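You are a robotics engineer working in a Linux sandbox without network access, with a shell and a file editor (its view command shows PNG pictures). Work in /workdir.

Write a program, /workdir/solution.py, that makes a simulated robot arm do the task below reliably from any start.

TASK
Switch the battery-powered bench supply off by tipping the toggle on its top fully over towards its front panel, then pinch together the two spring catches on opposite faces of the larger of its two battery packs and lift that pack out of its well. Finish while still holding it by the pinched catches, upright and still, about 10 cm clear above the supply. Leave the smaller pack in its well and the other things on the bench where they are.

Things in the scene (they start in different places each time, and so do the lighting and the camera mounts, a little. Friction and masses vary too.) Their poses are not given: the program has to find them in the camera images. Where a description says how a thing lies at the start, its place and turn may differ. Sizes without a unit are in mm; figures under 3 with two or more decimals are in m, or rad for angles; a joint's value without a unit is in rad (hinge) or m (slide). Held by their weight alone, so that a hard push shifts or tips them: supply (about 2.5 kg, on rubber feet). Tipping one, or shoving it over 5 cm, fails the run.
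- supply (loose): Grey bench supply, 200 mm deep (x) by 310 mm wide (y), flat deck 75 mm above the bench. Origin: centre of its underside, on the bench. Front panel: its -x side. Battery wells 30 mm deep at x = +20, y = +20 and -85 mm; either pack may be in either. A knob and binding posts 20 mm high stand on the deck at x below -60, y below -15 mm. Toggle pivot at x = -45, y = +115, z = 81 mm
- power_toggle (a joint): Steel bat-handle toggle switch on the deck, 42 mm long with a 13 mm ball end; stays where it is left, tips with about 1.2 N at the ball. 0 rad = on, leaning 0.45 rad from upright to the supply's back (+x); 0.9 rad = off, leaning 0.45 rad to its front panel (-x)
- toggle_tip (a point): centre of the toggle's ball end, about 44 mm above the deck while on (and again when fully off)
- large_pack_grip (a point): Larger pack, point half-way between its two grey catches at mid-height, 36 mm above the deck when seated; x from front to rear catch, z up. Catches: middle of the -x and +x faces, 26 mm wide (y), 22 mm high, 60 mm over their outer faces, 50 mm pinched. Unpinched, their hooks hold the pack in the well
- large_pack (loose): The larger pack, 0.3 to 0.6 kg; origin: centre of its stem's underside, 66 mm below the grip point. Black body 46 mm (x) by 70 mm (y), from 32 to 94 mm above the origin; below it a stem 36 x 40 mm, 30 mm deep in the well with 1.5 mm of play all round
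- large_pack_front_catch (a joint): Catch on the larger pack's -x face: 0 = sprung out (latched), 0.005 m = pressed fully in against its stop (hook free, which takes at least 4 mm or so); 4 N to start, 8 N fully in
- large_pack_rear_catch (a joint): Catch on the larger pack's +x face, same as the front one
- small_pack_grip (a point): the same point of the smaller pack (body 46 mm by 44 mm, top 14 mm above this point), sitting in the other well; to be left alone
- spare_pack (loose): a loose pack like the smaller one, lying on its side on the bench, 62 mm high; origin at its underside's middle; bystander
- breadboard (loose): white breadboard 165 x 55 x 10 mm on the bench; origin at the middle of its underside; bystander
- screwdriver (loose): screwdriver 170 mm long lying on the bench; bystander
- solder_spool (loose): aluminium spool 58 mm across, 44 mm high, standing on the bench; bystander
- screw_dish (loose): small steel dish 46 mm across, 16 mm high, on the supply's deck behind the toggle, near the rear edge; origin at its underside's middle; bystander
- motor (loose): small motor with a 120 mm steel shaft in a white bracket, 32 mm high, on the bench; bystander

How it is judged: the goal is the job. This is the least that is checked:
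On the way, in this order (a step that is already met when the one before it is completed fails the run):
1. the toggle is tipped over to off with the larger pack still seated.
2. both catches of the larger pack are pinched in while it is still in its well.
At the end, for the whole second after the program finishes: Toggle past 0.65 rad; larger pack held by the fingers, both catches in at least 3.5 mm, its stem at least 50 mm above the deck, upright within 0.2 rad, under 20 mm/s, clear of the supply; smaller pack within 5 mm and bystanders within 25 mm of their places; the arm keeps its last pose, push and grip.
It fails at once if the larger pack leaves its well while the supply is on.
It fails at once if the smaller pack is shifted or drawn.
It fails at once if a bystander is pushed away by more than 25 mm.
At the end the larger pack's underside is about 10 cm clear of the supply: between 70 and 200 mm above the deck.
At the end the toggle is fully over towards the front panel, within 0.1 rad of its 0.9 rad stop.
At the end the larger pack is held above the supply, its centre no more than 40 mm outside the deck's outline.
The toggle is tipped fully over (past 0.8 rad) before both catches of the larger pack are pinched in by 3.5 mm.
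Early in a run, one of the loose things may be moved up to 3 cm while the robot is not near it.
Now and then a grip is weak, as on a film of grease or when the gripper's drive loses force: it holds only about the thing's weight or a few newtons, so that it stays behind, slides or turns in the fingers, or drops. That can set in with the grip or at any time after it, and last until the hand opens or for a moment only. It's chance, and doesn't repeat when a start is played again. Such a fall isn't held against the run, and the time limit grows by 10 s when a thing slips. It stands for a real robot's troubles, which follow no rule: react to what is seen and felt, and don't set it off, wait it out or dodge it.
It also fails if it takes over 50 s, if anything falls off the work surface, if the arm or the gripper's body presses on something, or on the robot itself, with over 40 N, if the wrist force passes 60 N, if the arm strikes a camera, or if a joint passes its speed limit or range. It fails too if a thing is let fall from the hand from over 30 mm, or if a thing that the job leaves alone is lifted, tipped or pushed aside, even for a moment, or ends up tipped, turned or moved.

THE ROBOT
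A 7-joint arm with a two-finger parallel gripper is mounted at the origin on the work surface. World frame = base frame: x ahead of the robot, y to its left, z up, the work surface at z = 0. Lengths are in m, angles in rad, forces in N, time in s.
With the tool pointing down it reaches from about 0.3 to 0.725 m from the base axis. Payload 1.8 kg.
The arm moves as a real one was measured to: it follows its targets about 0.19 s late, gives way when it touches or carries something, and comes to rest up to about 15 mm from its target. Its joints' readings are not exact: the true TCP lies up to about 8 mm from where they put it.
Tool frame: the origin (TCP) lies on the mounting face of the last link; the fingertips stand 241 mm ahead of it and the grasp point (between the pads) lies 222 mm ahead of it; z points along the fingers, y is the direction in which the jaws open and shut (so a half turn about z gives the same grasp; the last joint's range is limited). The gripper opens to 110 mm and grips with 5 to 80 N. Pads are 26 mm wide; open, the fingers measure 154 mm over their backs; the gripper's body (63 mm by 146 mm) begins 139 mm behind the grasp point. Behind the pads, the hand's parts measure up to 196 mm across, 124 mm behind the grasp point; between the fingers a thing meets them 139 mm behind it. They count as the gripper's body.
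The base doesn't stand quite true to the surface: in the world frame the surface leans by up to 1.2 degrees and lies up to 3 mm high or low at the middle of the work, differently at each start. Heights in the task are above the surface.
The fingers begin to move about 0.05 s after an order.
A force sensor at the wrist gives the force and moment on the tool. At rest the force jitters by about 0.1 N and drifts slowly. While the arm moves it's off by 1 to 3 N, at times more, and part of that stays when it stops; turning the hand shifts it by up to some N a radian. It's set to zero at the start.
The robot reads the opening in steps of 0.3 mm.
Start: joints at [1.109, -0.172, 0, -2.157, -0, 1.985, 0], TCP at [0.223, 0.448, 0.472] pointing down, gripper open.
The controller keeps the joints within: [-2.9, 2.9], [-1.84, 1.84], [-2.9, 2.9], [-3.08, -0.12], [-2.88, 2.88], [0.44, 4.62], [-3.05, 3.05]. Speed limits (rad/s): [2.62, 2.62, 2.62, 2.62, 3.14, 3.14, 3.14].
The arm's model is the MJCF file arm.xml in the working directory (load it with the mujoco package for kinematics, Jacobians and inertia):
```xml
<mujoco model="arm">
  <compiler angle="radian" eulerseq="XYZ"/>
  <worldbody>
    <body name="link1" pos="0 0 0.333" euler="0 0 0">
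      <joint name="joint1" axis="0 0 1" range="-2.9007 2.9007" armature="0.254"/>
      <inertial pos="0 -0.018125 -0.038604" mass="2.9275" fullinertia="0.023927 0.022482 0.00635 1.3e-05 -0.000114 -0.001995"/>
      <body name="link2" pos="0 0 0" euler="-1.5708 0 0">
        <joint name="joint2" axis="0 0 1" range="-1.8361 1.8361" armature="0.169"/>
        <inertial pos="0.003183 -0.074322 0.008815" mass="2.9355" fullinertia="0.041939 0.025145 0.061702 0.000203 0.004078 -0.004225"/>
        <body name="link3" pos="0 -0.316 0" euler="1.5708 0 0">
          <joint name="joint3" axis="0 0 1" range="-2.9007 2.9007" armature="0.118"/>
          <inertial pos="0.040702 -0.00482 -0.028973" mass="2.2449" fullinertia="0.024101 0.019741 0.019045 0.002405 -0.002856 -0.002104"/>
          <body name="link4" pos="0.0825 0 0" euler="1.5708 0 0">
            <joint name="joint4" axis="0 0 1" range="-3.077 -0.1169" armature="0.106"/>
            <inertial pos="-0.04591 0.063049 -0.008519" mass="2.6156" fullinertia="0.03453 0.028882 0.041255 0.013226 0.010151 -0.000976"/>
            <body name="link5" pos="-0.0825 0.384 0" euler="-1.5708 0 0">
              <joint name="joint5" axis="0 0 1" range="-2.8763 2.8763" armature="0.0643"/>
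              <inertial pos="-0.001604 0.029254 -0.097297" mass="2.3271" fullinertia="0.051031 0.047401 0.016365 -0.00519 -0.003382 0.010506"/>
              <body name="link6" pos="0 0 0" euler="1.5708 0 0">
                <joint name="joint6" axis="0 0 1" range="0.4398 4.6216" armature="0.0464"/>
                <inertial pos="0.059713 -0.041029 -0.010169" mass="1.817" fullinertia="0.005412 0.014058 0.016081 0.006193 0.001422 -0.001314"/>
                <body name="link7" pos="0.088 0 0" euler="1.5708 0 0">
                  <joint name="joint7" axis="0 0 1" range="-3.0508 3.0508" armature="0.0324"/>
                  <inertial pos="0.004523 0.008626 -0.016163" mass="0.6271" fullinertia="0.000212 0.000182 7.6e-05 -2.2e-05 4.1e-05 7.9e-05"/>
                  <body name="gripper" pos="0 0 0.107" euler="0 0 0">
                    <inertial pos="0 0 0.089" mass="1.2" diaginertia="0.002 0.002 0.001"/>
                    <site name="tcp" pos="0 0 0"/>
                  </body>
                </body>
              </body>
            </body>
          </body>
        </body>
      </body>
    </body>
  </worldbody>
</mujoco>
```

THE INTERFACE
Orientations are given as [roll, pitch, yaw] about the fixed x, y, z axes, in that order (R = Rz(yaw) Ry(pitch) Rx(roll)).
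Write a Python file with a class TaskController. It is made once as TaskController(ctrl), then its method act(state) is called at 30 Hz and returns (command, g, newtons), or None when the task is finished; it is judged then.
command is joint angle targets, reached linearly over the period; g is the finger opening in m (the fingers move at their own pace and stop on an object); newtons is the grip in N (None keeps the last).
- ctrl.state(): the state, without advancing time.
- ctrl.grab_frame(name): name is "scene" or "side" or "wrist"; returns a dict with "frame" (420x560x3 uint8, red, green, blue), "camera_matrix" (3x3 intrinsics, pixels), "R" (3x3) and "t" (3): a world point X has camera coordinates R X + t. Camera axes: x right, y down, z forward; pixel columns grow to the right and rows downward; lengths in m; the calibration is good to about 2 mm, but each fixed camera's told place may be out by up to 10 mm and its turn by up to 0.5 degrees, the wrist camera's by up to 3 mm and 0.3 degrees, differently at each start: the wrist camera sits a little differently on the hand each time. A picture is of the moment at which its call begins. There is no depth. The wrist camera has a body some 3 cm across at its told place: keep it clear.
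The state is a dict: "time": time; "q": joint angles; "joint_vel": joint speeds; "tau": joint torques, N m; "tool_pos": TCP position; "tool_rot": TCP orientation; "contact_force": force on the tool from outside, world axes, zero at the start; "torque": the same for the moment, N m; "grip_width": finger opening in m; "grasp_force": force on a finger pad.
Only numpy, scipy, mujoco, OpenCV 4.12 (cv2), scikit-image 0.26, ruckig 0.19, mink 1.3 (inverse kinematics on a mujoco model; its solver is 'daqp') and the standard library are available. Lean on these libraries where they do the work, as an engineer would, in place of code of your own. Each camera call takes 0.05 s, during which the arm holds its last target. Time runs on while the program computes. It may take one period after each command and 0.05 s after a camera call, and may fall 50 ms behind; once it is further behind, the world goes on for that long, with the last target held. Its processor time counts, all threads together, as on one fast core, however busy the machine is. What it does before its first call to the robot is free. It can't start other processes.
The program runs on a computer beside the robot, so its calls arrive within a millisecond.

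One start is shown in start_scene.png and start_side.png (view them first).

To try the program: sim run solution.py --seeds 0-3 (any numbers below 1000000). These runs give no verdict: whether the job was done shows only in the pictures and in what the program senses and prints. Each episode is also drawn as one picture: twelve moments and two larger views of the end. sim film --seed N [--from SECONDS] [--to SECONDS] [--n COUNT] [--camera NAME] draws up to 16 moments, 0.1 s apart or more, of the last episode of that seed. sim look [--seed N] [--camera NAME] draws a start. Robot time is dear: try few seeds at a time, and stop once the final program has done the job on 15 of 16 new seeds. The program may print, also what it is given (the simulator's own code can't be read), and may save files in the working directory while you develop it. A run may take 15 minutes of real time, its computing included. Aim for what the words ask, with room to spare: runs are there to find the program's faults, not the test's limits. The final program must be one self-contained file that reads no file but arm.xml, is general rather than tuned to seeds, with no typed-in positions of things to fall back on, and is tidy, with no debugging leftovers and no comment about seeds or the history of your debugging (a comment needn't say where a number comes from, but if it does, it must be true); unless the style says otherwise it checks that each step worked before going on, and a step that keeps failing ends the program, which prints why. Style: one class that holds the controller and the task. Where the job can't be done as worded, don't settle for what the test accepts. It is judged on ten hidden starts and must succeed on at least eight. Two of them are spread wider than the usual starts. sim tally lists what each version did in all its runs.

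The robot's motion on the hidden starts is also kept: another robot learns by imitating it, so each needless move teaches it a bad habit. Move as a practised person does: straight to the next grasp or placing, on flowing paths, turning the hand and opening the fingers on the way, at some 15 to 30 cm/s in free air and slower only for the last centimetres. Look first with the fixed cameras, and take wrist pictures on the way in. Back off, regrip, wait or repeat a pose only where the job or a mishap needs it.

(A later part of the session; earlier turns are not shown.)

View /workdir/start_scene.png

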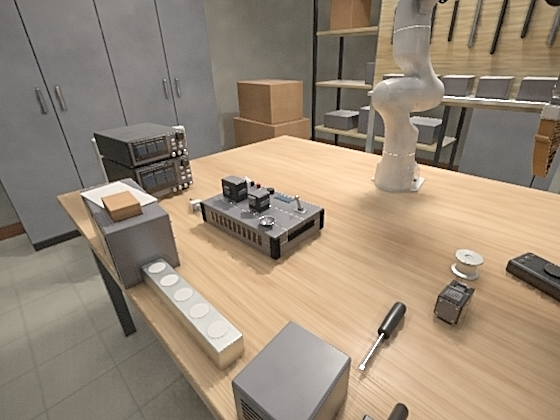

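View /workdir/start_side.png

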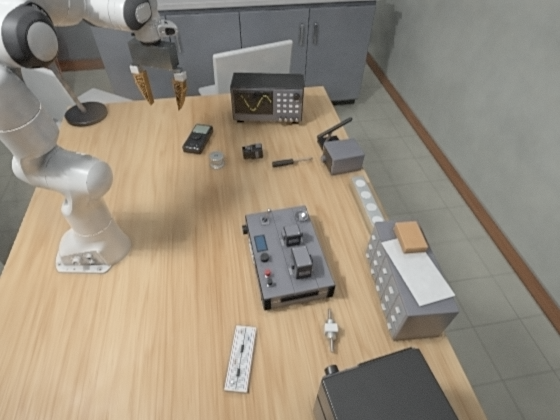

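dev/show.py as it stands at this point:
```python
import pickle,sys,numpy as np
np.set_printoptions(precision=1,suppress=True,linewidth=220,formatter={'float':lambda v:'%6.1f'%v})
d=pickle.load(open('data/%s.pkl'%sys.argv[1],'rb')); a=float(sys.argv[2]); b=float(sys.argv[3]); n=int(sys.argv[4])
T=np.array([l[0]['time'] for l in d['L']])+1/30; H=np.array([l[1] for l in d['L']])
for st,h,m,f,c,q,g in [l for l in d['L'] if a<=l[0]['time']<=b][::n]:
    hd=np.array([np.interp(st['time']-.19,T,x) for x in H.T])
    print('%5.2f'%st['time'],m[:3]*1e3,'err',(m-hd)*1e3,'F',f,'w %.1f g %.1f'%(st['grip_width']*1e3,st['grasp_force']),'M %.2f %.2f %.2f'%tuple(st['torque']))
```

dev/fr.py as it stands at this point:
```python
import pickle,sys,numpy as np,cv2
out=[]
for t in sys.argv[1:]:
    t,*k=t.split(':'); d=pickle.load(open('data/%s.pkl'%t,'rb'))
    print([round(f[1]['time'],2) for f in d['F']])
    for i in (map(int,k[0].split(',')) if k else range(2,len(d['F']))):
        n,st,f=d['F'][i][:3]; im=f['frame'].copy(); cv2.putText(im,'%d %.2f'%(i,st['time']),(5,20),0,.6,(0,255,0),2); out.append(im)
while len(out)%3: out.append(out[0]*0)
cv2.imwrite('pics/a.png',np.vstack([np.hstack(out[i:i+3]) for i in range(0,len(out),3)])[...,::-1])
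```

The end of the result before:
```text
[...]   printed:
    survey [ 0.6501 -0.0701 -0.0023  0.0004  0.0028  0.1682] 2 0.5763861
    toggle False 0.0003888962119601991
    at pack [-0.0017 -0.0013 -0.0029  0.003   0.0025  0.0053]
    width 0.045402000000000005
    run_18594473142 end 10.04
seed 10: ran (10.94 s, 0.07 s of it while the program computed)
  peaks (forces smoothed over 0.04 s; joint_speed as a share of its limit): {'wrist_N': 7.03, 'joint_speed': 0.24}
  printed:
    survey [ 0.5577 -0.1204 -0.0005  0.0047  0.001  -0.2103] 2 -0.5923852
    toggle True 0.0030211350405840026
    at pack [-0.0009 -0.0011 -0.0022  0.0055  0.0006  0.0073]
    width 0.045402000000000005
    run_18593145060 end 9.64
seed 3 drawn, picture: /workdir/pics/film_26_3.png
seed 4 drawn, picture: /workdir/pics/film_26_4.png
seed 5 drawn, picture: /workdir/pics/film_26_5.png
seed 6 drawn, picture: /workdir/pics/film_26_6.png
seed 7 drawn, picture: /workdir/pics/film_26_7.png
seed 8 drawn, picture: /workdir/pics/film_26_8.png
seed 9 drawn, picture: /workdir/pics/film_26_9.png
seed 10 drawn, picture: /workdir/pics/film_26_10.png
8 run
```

```bash
cd /workdir; python dev/show.py run_18575661713 2.4 20 3;  echo; python dev/show.py run_18594473142 3.3 5.2 3
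python dev/fr.py run_18575661713:-1 run_18576133624:-1 run_18575601066:-1 run_18577239087:-1 run_18591077637:-1 run_18594451024:-1 run_18594473142:-1 run_18593145060:-1 run_18576133624:5 run_18575601066:5 run_18577239087:5 run_18591077637:5 >/dev/null
```

View /workdir/pics/a.png

```text
 2.42 [ -90.6  168.4  195.5] err [   1.4    1.1   -8.1   -0.9    2.7    7.0] F [   0.4   -1.0    0.9] w 90.0 g 0.0 M -0.11 -0.08 -0.00
 2.52 [ -76.8  150.3  185.6] err [  -0.1    2.8   -7.4   -1.1    3.6    3.5] F [  -0.8    0.0    0.3] w 90.0 g 0.0 M -0.05 0.01 0.00
 2.62 [ -63.8  133.4  173.7] err [  -0.0    2.4   -5.6   -0.9    0.9    5.1] F [   1.5   -0.8   -0.5] w 90.0 g 0.0 M -0.16 -0.09 -0.01
 2.77 [ -51.6  114.5  151.2] err [   1.6   -3.0   -3.9    0.7    0.3   -6.3] F [   0.9   -1.5   -0.9] w 90.0 g 0.0 M -0.22 -0.09 -0.01
 2.88 [ -49.3  110.7  139.0] err [   2.3   -4.7   -2.8    0.7    1.4   -7.1] F [   0.3   -1.5   -1.0] w 90.0 g 0.0 M -0.18 -0.06 -0.00
 3.02 [ -49.8  111.1  127.9] err [   1.4   -3.9   -2.0   -0.0    3.7   -6.6] F [  -0.3   -0.4   -0.8] w 90.0 g 0.0 M -0.08 0.00 -0.01
 3.12 [ -51.2  111.9  125.5] err [   0.1   -3.1   -1.9   -0.0    4.6   -4.8] F [  -0.5    0.0   -0.7] w 90.0 g 0.0 M -0.09 0.03 -0.01
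 3.23 [ -51.2  113.3  125.2] err [   0.0   -1.7   -1.8   -0.0    4.2   -2.4] F [  -0.2   -0.3    0.0] w 90.0 g 0.0 M -0.07 0.03 0.00
 3.33 [ -51.0  114.5  125.5] err [   0.4   -0.5   -1.5    0.1    2.8   -0.2] F [   0.1    0.1   -0.4] w 90.0 g 0.0 M -0.04 -0.02 0.00
 3.42 [ -52.8  115.0  126.2] err [   0.3    0.0   -0.8    0.1    1.5    0.8] F [   0.1    0.2   -0.4] w 90.0 g 0.0 M -0.05 -0.05 0.01
 3.52 [ -57.7  114.9  126.9] err [   0.1   -0.1   -0.1    0.1    0.5    0.9] F [   0.1   -0.0   -0.3] w 90.0 g 0.0 M -0.06 -0.02 -0.00
 3.62 [ -64.5  114.9  127.3] err [  -0.0   -0.1    0.3    0.2    0.1    1.5] F [  -0.1   -0.4   -0.4] w 90.0 g 0.0 M -0.08 0.01 0.00
 3.73 [ -71.8  115.4  127.1] err [  -0.3    0.4    0.1    0.2   -0.7    2.9] F [   1.3    0.1    0.5] w 90.0 g 1.1 M -0.16 -0.58 -0.01
 3.83 [ -75.8  115.5  128.3] err [   2.7    0.5    1.3    0.6   -9.5    3.4] F [   1.9   -0.3    0.5] w 90.0 g 0.9 M -0.12 -0.64 -0.01
 3.92 [ -81.5  115.3  129.5] err [   4.0    0.3    2.5    0.7  -12.2    3.2] F [   2.4    0.3    1.9] w 90.0 g 1.0 M -0.01 -0.72 -0.00
 4.03 [ -89.1  115.4  130.2] err [   3.4    0.4    3.2    0.6  -10.1    2.6] F [   1.8   -0.4    1.5] w 90.0 g 0.9 M -0.03 -0.63 -0.00
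 4.12 [ -97.4  115.5  129.6] err [   1.9    0.5    2.6    0.4   -6.0    2.2] F [   1.2   -0.1    1.1] w 90.0 g 0.8 M -0.04 -0.52 0.00
 4.22 [-103.6  115.5  127.8] err [   0.8    0.5    0.8    0.3   -3.3    2.1] F [   1.9    0.2    0.2] w 90.0 g 2.0 M 0.04 -0.95 0.01
 4.33 [-103.6  115.6  127.4] err [   2.9    0.6    0.4    0.6   -9.1    2.0] F [   1.9   -0.1    1.1] w 90.0 g 1.5 M 0.00 -0.89 0.01
 4.42 [-103.6  115.6  127.6] err [   3.2    0.6    0.6    0.6   -9.6    1.8] F [   2.0    0.2    0.8] w 90.0 g 1.3 M 0.02 -0.83 0.00
 4.53 [-103.6  115.6  127.5] err [   3.2    0.6    0.5    0.6   -9.6    1.6] F [   2.2   -0.2    1.2] w 90.0 g 1.4 M 0.03 -0.89 0.01
 4.62 [-103.6  115.6  127.5] err [   3.2    0.6    0.5    0.6   -9.5    1.5] F [   2.2    0.2    1.0] w 90.0 g 1.4 M 0.04 -0.92 0.01
 4.72 [-103.6  115.6  127.5] err [   3.1    0.6    0.5    0.6   -9.5    1.3] F [   2.3    0.2    0.8] w 90.0 g 1.4 M 0.05 -0.94 0.01
 4.83 [-103.6  115.6  127.5] err [   3.1    0.6    0.5    0.6   -9.5    1.2] F [   2.3    0.2    1.2] w 90.0 g 1.5 M 0.06 -0.96 0.01
 4.92 [-103.7  115.6  127.5] err [   3.1    0.6    0.5    0.6   -9.4    1.1] F [   2.4    0.4    1.0] w 90.0 g 1.5 M 0.07 -0.99 0.01
 5.03 [-103.7  115.6  127.5] err [   3.1    0.6    0.5    0.6   -9.4    1.1] F [   2.4    0.2    1.1] w 90.0 g 1.5 M 0.06 -1.00 0.01
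 5.12 [-103.8  115.6  127.7] err [   2.9    0.6    0.5    0.6   -9.2    1.0] F [   3.6    0.3    0.2] w 90.0 g 1.7 M 0.09 -1.24 0.01
 5.22 [-104.2  115.5  129.2] err [   2.1    0.6    0.4    0.4   -5.4    1.0] F [   3.9   -0.3   -2.4] w 90.0 g 2.0 M -0.00 -1.37 -0.01
 5.33 [-104.2  115.3  133.0] err [   0.9    0.6   -0.9    0.1    1.4    0.5] F [   3.5    0.2   -3.4] w 90.0 g 1.9 M 0.10 -1.11 0.01
 5.42 [-104.0  113.2  140.4] err [  -1.8    0.2   -3.0   -0.4   11.7   -2.0] F [  -0.5    1.1   -1.0] w 90.0 g 0.0 M 0.03 0.04 0.00
 5.53 [-101.8  107.1  152.6] err [  -5.2   -1.0   -3.7   -0.8   20.2   -3.2] F [  -1.1    1.0   -0.9] w 90.0 g 0.0 M 0.03 0.15 -0.00
 5.62 [ -92.8   96.7  167.6] err [  -4.3   -1.7   -1.9   -0.7   15.3   -2.6] F [  -0.4    0.6    0.0] w 90.0 g 0.0 M 0.01 0.06 -0.00
 5.72 [ -81.4   82.8  182.3] err [  -2.6   -2.1    1.9   -0.9    6.0   -1.9] F [  -0.7    0.2    1.7] w 90.0 g 0.0 M -0.02 0.02 -0.00
 5.83 [ -70.8   67.0  193.0] err [  -2.0   -2.6    4.8   -1.4    1.5   -1.6] F [  -0.0    0.3    0.6] w 90.0 g 0.0 M -0.05 0.04 0.00
 5.92 [ -60.8   50.4  198.5] err [  -2.2   -3.0    4.6   -1.7    2.0   -1.4] F [  -1.1    0.9    0.5] w 90.0 g 0.0 M -0.06 0.06 0.00
 6.03 [ -50.6   33.4  199.7] err [  -2.0   -3.1    1.9   -1.8    4.2   -1.1] F [  -0.8   -0.1   -0.0] w 90.0 g 0.0 M -0.07 0.05 0.01
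 6.12 [ -39.8   16.2  199.2] err [  -1.3   -3.2   -1.0   -1.7    6.0   -0.7] F [  -0.2   -0.7   -0.6] w 90.0 g 0.0 M -0.07 0.03 -0.00
 6.22 [ -29.0   -1.2  199.1] err [  -0.4   -3.2   -2.3   -1.7    6.4   -0.4] F [  -0.8    0.1   -0.6] w 90.0 g 0.0 M -0.07 0.01 0.00
 6.33 [ -18.5  -18.7  199.8] err [   0.2   -3.4   -1.5   -1.9    5.2   -0.3] F [  -0.6    0.2   -0.1] w 90.0 g 0.0 M -0.07 0.02 0.00
 6.42 [  -8.7  -36.3  200.1] err [   0.4   -3.6    0.2   -2.3    3.3   -0.3] F [   0.1   -0.2   -0.2] w 90.0 g 0.0 M -0.08 0.02 0.01
 6.58 [   7.0  -57.7  198.1] err [   1.8    0.7    4.2   -2.4    0.8    1.9] F [   0.2   -0.3    1.4] w 90.0 g 0.0 M -0.15 -0.09 -0.01
 6.67 [  12.8  -70.6  187.0] err [  -0.7    2.6    3.2   -0.4    7.0    1.6] F [  -0.0   -0.1    1.3] w 90.0 g 0.0 M -0.14 0.04 0.00
 6.78 [  17.5  -79.5  169.3] err [  -0.4    1.8    2.9   -0.5    6.1    1.6] F [   0.6   -0.1    0.5] w 90.0 g 0.0 M -0.16 -0.03 -0.00
 6.92 [  20.7  -86.4  139.1] err [   0.8   -1.7   -0.3   -2.0    1.8    1.6] F [   0.3   -0.4   -1.1] w 90.0 g 0.0 M -0.14 -0.03 -0.01
 7.03 [  19.6  -86.8  123.0] err [  -0.4   -1.9   -2.5   -0.9    4.6    1.0] F [   0.2   -0.8   -1.7] w 90.0 g 0.0 M -0.12 0.02 0.00
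 7.12 [  18.4  -86.2  113.5] err [  -1.6   -1.2   -3.0    0.5    5.9    0.3] F [  -0.1   -0.1   -2.2] w 90.0 g 0.0 M -0.11 0.05 0.00
 7.28 [  17.9  -86.9  110.3] err [  -2.1   -1.9   -1.1    1.0    3.2   -2.5] F [  -0.3    0.3   -0.4] w 90.0 g 0.0 M -0.06 0.03 0.00
 7.38 [  18.5  -87.1  110.4] err [  -1.5   -2.1   -0.6    0.5    1.4   -2.5] F [  -0.6    0.0    0.2] w 90.0 g 0.0 M -0.07 0.03 -0.00
 7.47 [  18.6  -87.0  110.4] err [  -1.4   -2.0   -0.6    0.5    1.3   -2.4] F [  -0.3   -0.0   -0.3] w 70.2 g 0.0 M -0.08 0.01 -0.00
 7.58 [  19.1  -86.8  110.8] err [  -0.9   -1.8   -0.2    0.2    0.3   -1.9] F [   0.2   -0.6   -0.6] w 45.4 g 35.0 M -0.23 -0.05 -0.00
 7.67 [  19.2  -86.7  110.8] err [  -0.8   -1.7   -0.2    0.2    0.3   -1.6] F [  -0.5   -1.3    0.4] w 45.4 g 35.0 M -0.52 0.11 -0.01
 7.78 [  19.2  -86.6  110.8] err [  -0.8   -1.6   -0.2    0.2    0.3   -1.6] F [  -0.6   -1.8    0.2] w 45.4 g 35.0 M -0.55 0.13 -0.00
 7.92 [  19.2  -86.4  110.8] err [  -0.8   -1.4   -0.2    0.2    0.3   -1.3] F [  -0.8   -2.0    0.5] w 45.4 g 35.0 M -0.65 0.14 -0.00
 8.03 [  19.4  -86.1  110.8] err [  -0.6   -1.1   -0.3    0.2    0.3   -0.7] F [  -0.6   -1.0    0.3] w 45.4 g 35.0 M -0.41 0.10 -0.00
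 8.18 [  19.8  -85.1  111.2] err [  -0.2   -0.1   -1.7    0.3    0.5    0.9] F [   0.1   -2.2   -6.1] w 45.4 g 35.0 M -0.93 -0.09 -0.03
 8.28 [  19.6  -85.2  112.3] err [  -0.4   -0.2   -5.8    0.7    2.2    0.7] F [  -0.4   -1.6   -7.0] w 45.4 g 35.0 M -0.79 -0.10 -0.03
 8.38 [  19.5  -85.4  117.9] err [  -0.5   -0.4  -10.3    2.0    7.0    0.5] F [  -0.3   -2.0   -7.6] w 45.4 g 35.0 M -0.75 -0.01 -0.02
 8.53 [  20.4  -85.6  140.1] err [   0.4   -0.6   -8.7    2.6    9.0    0.5] F [   0.4   -1.4   -6.1] w 45.4 g 35.0 M -0.59 -0.06 -0.02
 8.62 [  20.4  -85.0  158.4] err [   0.4   -0.0   -5.3    2.1    7.3    1.4] F [   0.1   -0.3   -5.4] w 45.4 g 35.0 M -0.24 -0.05 -0.00
 8.72 [  19.5  -83.6  177.0] err [  -0.5    1.4   -1.7    2.1    7.2    3.1] F [   0.3    0.3   -5.8] w 45.4 g 35.0 M -0.06 0.01 -0.00
 8.88 [  19.1  -82.9  203.4] err [  -0.9    2.1    2.1    0.8    2.6    3.9] F [  -0.7   -0.6   -3.9] w 45.4 g 35.0 M -0.14 0.03 -0.00
 8.97 [  19.1  -82.9  216.8] err [  -0.9    2.1    1.2    0.5    1.5    3.9] F [   0.5   -0.5   -4.5] w 45.4 g 35.0 M -0.13 0.02 -0.00
 9.12 [  19.1  -82.9  231.2] err [  -0.9    2.1   -1.7    1.4    4.6    3.9] F [  -0.0   -0.2   -4.6] w 45.4 g 35.0 M -0.08 0.01 -0.00
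 9.22 [  19.9  -83.1  236.5] err [  -0.1    1.9   -2.2    1.3    4.2    3.9] F [   0.0    0.2   -4.9] w 45.4 g 35.0 M -0.10 -0.02 0.01
 9.32 [  20.6  -83.3  239.3] err [   0.6    1.7   -1.3    0.8    2.4    3.9] F [  -0.3   -0.1   -5.0] w 45.4 g 35.0 M -0.10 -0.04 0.01
 9.47 [  20.5  -83.6  241.1] err [   0.5    1.4    0.1    0.3    1.2    3.4] F [  -0.3   -0.2   -5.2] w 45.4 g 35.0 M -0.10 0.00 0.00
 9.57 [  20.2  -83.8  241.2] err [   0.2    1.2    0.2    0.2    1.4    3.1] F [  -0.1    0.1   -5.2] w 45.4 g 35.0 M -0.10 -0.02 -0.01
 9.68 [  20.2  -83.9  241.2] err [   0.2    1.1    0.2    0.2    1.6    2.9] F [  -0.1   -0.2   -5.5] w 45.4 g 35.0 M -0.11 -0.01 -0.00
 9.82 [  20.1  -84.0  241.2] err [   0.1    1.0    0.2    0.2    1.6    2.8] F [  -0.2    0.1   -5.3] w 45.4 g 35.0 M -0.10 -0.01 -0.00
 9.93 [  20.1  -84.0  241.2] err [   0.1    1.0    0.2    0.2    1.6    2.7] F [  -0.1    0.1   -5.4] w 45.4 g 35.0 M -0.09 -0.01 0.00
10.07 [  20.1  -84.2  241.2] err [   0.1    0.8    0.2    0.1    1.6    2.5] F [   0.0    0.3   -5.4] w 45.4 g 35.0 M -0.10 -0.00 0.00
10.18 [  20.1  -84.3  241.2] err [   0.1    0.7    0.2    0.0    1.6    2.4] F [  -0.2    0.1   -5.3] w 45.4 g 35.0 M -0.10 -0.02 0.01

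 3.33 [ -49.9  113.2  126.4] err [   1.3   -1.8   -0.6    4.5    0.5   -8.8] F [  -0.2    0.6   -0.3] w 90.0 g 0.0 M -0.07 -0.02 -0.01
 3.42 [ -49.9  113.3  126.4] err [   1.4   -1.7   -0.6    4.2    0.3   -8.0] F [   0.2    0.5   -0.2] w 90.0 g 0.0 M -0.07 -0.05 -0.00
 3.52 [ -51.2  113.4  126.4] err [   1.1   -1.6   -0.6    3.4    0.1   -5.6] F [   0.6    0.2   -0.2] w 90.0 g 0.0 M -0.06 -0.10 -0.00
 3.62 [ -55.6  113.8  126.6] err [   0.4   -1.2   -0.4    2.6    0.1   -3.4] F [   0.4    0.7   -0.2] w 90.0 g 0.0 M -0.06 -0.07 0.00
 3.73 [ -62.1  114.6  126.8] err [   0.1   -0.4   -0.2    2.1    0.1   -2.0] F [  -0.3    0.2   -0.5] w 90.0 g 0.0 M -0.07 -0.03 -0.01
 3.83 [ -69.4  115.5  126.8] err [  -0.2    0.5   -0.2    1.8    0.0   -1.0] F [   0.1    0.5   -0.6] w 90.0 g 0.0 M -0.06 -0.03 -0.00
 3.92 [ -74.2  116.0  127.7] err [   2.0    1.0    0.7    0.0   -6.8   -0.3] F [   1.7   -0.1    0.3] w 90.0 g 0.8 M -0.17 -0.64 -0.03
 4.03 [ -79.3  116.1  128.9] err [   3.9    1.1    1.9   -1.2  -11.3   -0.1] F [   2.1    0.6    1.1] w 90.0 g 1.0 M -0.09 -0.73 -0.04
 4.12 [ -86.3  116.0  129.8] err [   3.9    1.0    2.8   -1.2  -10.8    0.3] F [   2.1    0.2    1.5] w 90.0 g 0.9 M 0.06 -0.69 -0.02
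 4.22 [ -94.5  115.9  129.8] err [   2.6    0.9    2.8   -0.7   -7.4    0.9] F [   2.2    0.5    0.8] w 90.0 g 1.1 M 0.10 -0.71 -0.00
 4.33 [-100.8  116.0  128.3] err [   2.2    1.0    1.3   -0.5   -5.9    1.1] F [   2.1    0.9    0.5] w 90.0 g 2.0 M 0.18 -1.01 -0.01
 4.42 [-101.1  115.9  127.8] err [   5.0    0.9    0.8   -1.5  -12.9    1.6] F [   3.3    1.3    1.0] w 90.0 g 2.0 M 0.39 -1.25 0.01
 4.53 [-101.1  115.9  127.9] err [   5.7    0.9    0.9   -1.6  -13.8    1.7] F [   3.8    1.2    0.6] w 90.0 g 1.8 M 0.36 -1.29 0.00
 4.62 [-101.2  115.9  127.9] err [   5.6    0.9    0.9   -1.6  -13.6    1.7] F [   4.2    1.0    0.6] w 90.0 g 2.1 M 0.39 -1.42 0.01
 4.72 [-101.2  115.9  127.8] err [   5.5    0.9    0.8   -1.6  -13.6    1.7] F [   4.3    1.0    0.8] w 90.0 g 2.1 M 0.42 -1.47 0.01
 4.83 [-101.3  115.9  127.8] err [   5.5    0.9    0.8   -1.6  -13.5    1.6] F [   4.8    1.1    0.5] w 90.0 g 2.2 M 0.48 -1.55 0.01
 4.92 [-101.3  115.9  127.8] err [   5.4    0.9    0.8   -1.5  -13.5    1.5] F [   4.6    1.3    0.6] w 90.0 g 2.4 M 0.52 -1.62 0.01
 5.03 [-101.4  115.9  127.8] err [   5.4    0.9    0.8   -1.5  -13.4    1.5] F [   5.1    1.4    1.0] w 90.0 g 2.5 M 0.58 -1.69 0.02
 5.12 [-101.4  115.8  127.8] err [   5.3    0.8    0.8   -1.5  -13.4    1.5] F [   5.2    1.6    0.7] w 90.0 g 2.5 M 0.62 -1.75 0.03
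```

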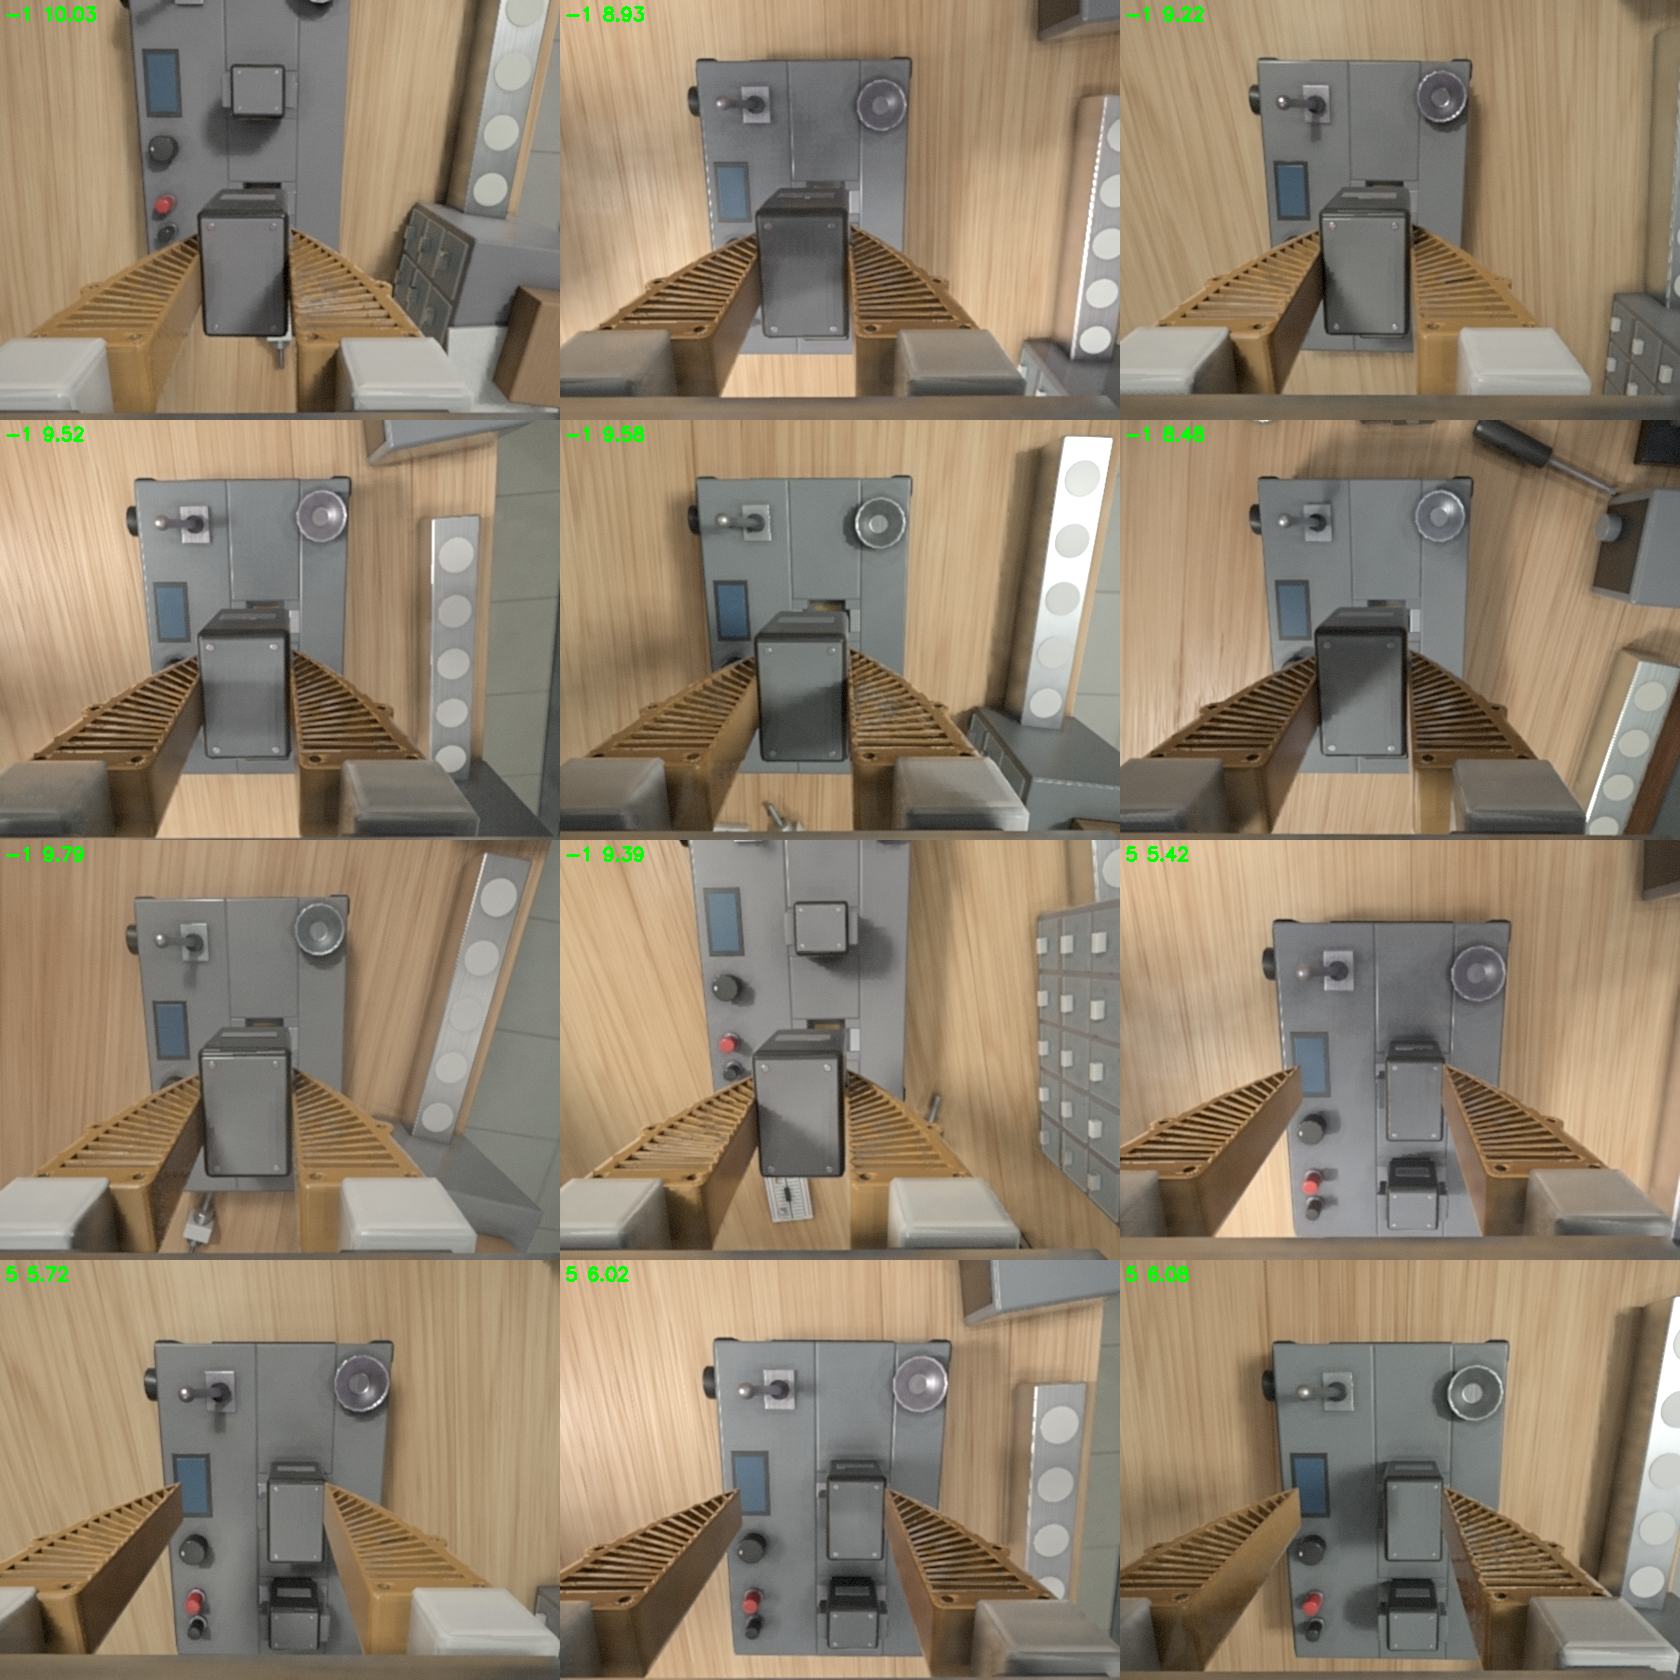

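```bash
cd /workdir; cat > dev/exp1.py <<'E'

_B2=TaskController
class TaskController(_B2):
    def _draw_pack(s):
        global GRIP_FORCE
        grip=s.pack.copy(); start=s._measured_hand()
        yield from s._follow([s._moved(start,x=.012,z=.07),np.r_[grip[:2],.215,0,0,0],s._moved(grip,z=.06),grip],.2,watch=s._watch_pack)
        for off in ((0,0,0),(0,0,.035),(0,0,.022)):
            yield from s._follow([s._moved(grip,*off)+1e-5],.1); yield from s._hold(.2)
            s.opening=.02; o=[]
            for GRIP_FORCE in (5,7,10,15,20,35,60):
                yield from s._hold(.2 if GRIP_FORCE>5 else .5); o.append((round(s.state['grasp_force'],1),round(s.state['grip_width']*1e3,1)))
            print(off,o); s.opening=.09; yield from s._hold(.4)
        yield from s._follow([grip],.1); yield from s._hold(.2)
        GRIP_FORCE=35; s.opening=.02; yield from s._hold(.3)
        yield from s._follow([s._moved(grip,z=.13)],.15); yield from s._hold(.3)
        GRIP_FORCE=5
        for i in range(8):
            yield from s._hold(.1); print(s.state['grip_width'],s.state['grasp_force'],s._force())
        s.opening=.09; yield from s._hold(1.2)
        for n in ('wrist','side','scene'): s._picture(n)
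E
cat solution.py dev/exp1.py dev/wrap.py > dbg.py; sim run dbg.py --seeds 4
```

```text
seed 4: ran (21.22 s, 0.07 s of it while the program computed)
  peaks (forces smoothed over 0.04 s; joint_speed as a share of its limit): {'wrist_N': 5.77, 'joint_speed': 0.28}
  printed:
    survey [ 0.5413  0.0402  0.0007 -0.0007  0.0035 -0.022 ] 2 0.9390331
    toggle True 0.00018770969520745528
    (0, 0, 0) [(5.0, 56.4), (7.1, 50.8), (10.0, 47.9), (15.0, 46.8), (20.1, 46.0), (35.0, 45.4), (60.0, 44.3)]
    (0, 0, 0.035) [(5.8, 48.5), (10.5, 45.1), (13.2, 44.8), (17.7, 44.6), (22.2, 44.0), (37.2, 43.1), (62.2, 42.0)]
    (0, 0, 0.022) [(5.0, 56.4), (7.1, 50.8), (10.0, 47.7), (15.0, 46.5), (20.0, 46.0), (35.0, 45.4), (60.0, 44.3)]
    0.058374 4.15022537112236 [ 0.5559 -0.1296 -5.0094]
    0.056400000000000006 4.9074167758226395 [ 0.5969 -0.0516 -4.8272]
    0.05611800000000001 4.977405443787575 [ 0.4441 -0.0373 -5.1882]
    0.05611800000000001 4.978953078389168 [ 0.4114 -0.2564 -5.0655]
    0.05611800000000001 4.985340312123299 [ 0.6785  0.0254 -4.9681]
    0.05611800000000001 4.98474195599556 [ 0.6574 -0.2187 -5.2546]
    0.05611800000000001 4.984947592020035 [ 0.6365 -0.1983 -5.0922]
    0.05611800000000001 4.984905123710632 [ 0.6388 -0.5117 -5.0072]
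    run_18661708456 end 19.77
seed 4 drawn, picture: /workdir/pics/film_27_4.png
1 run
```

View /workdir/pics/film_27_4.png

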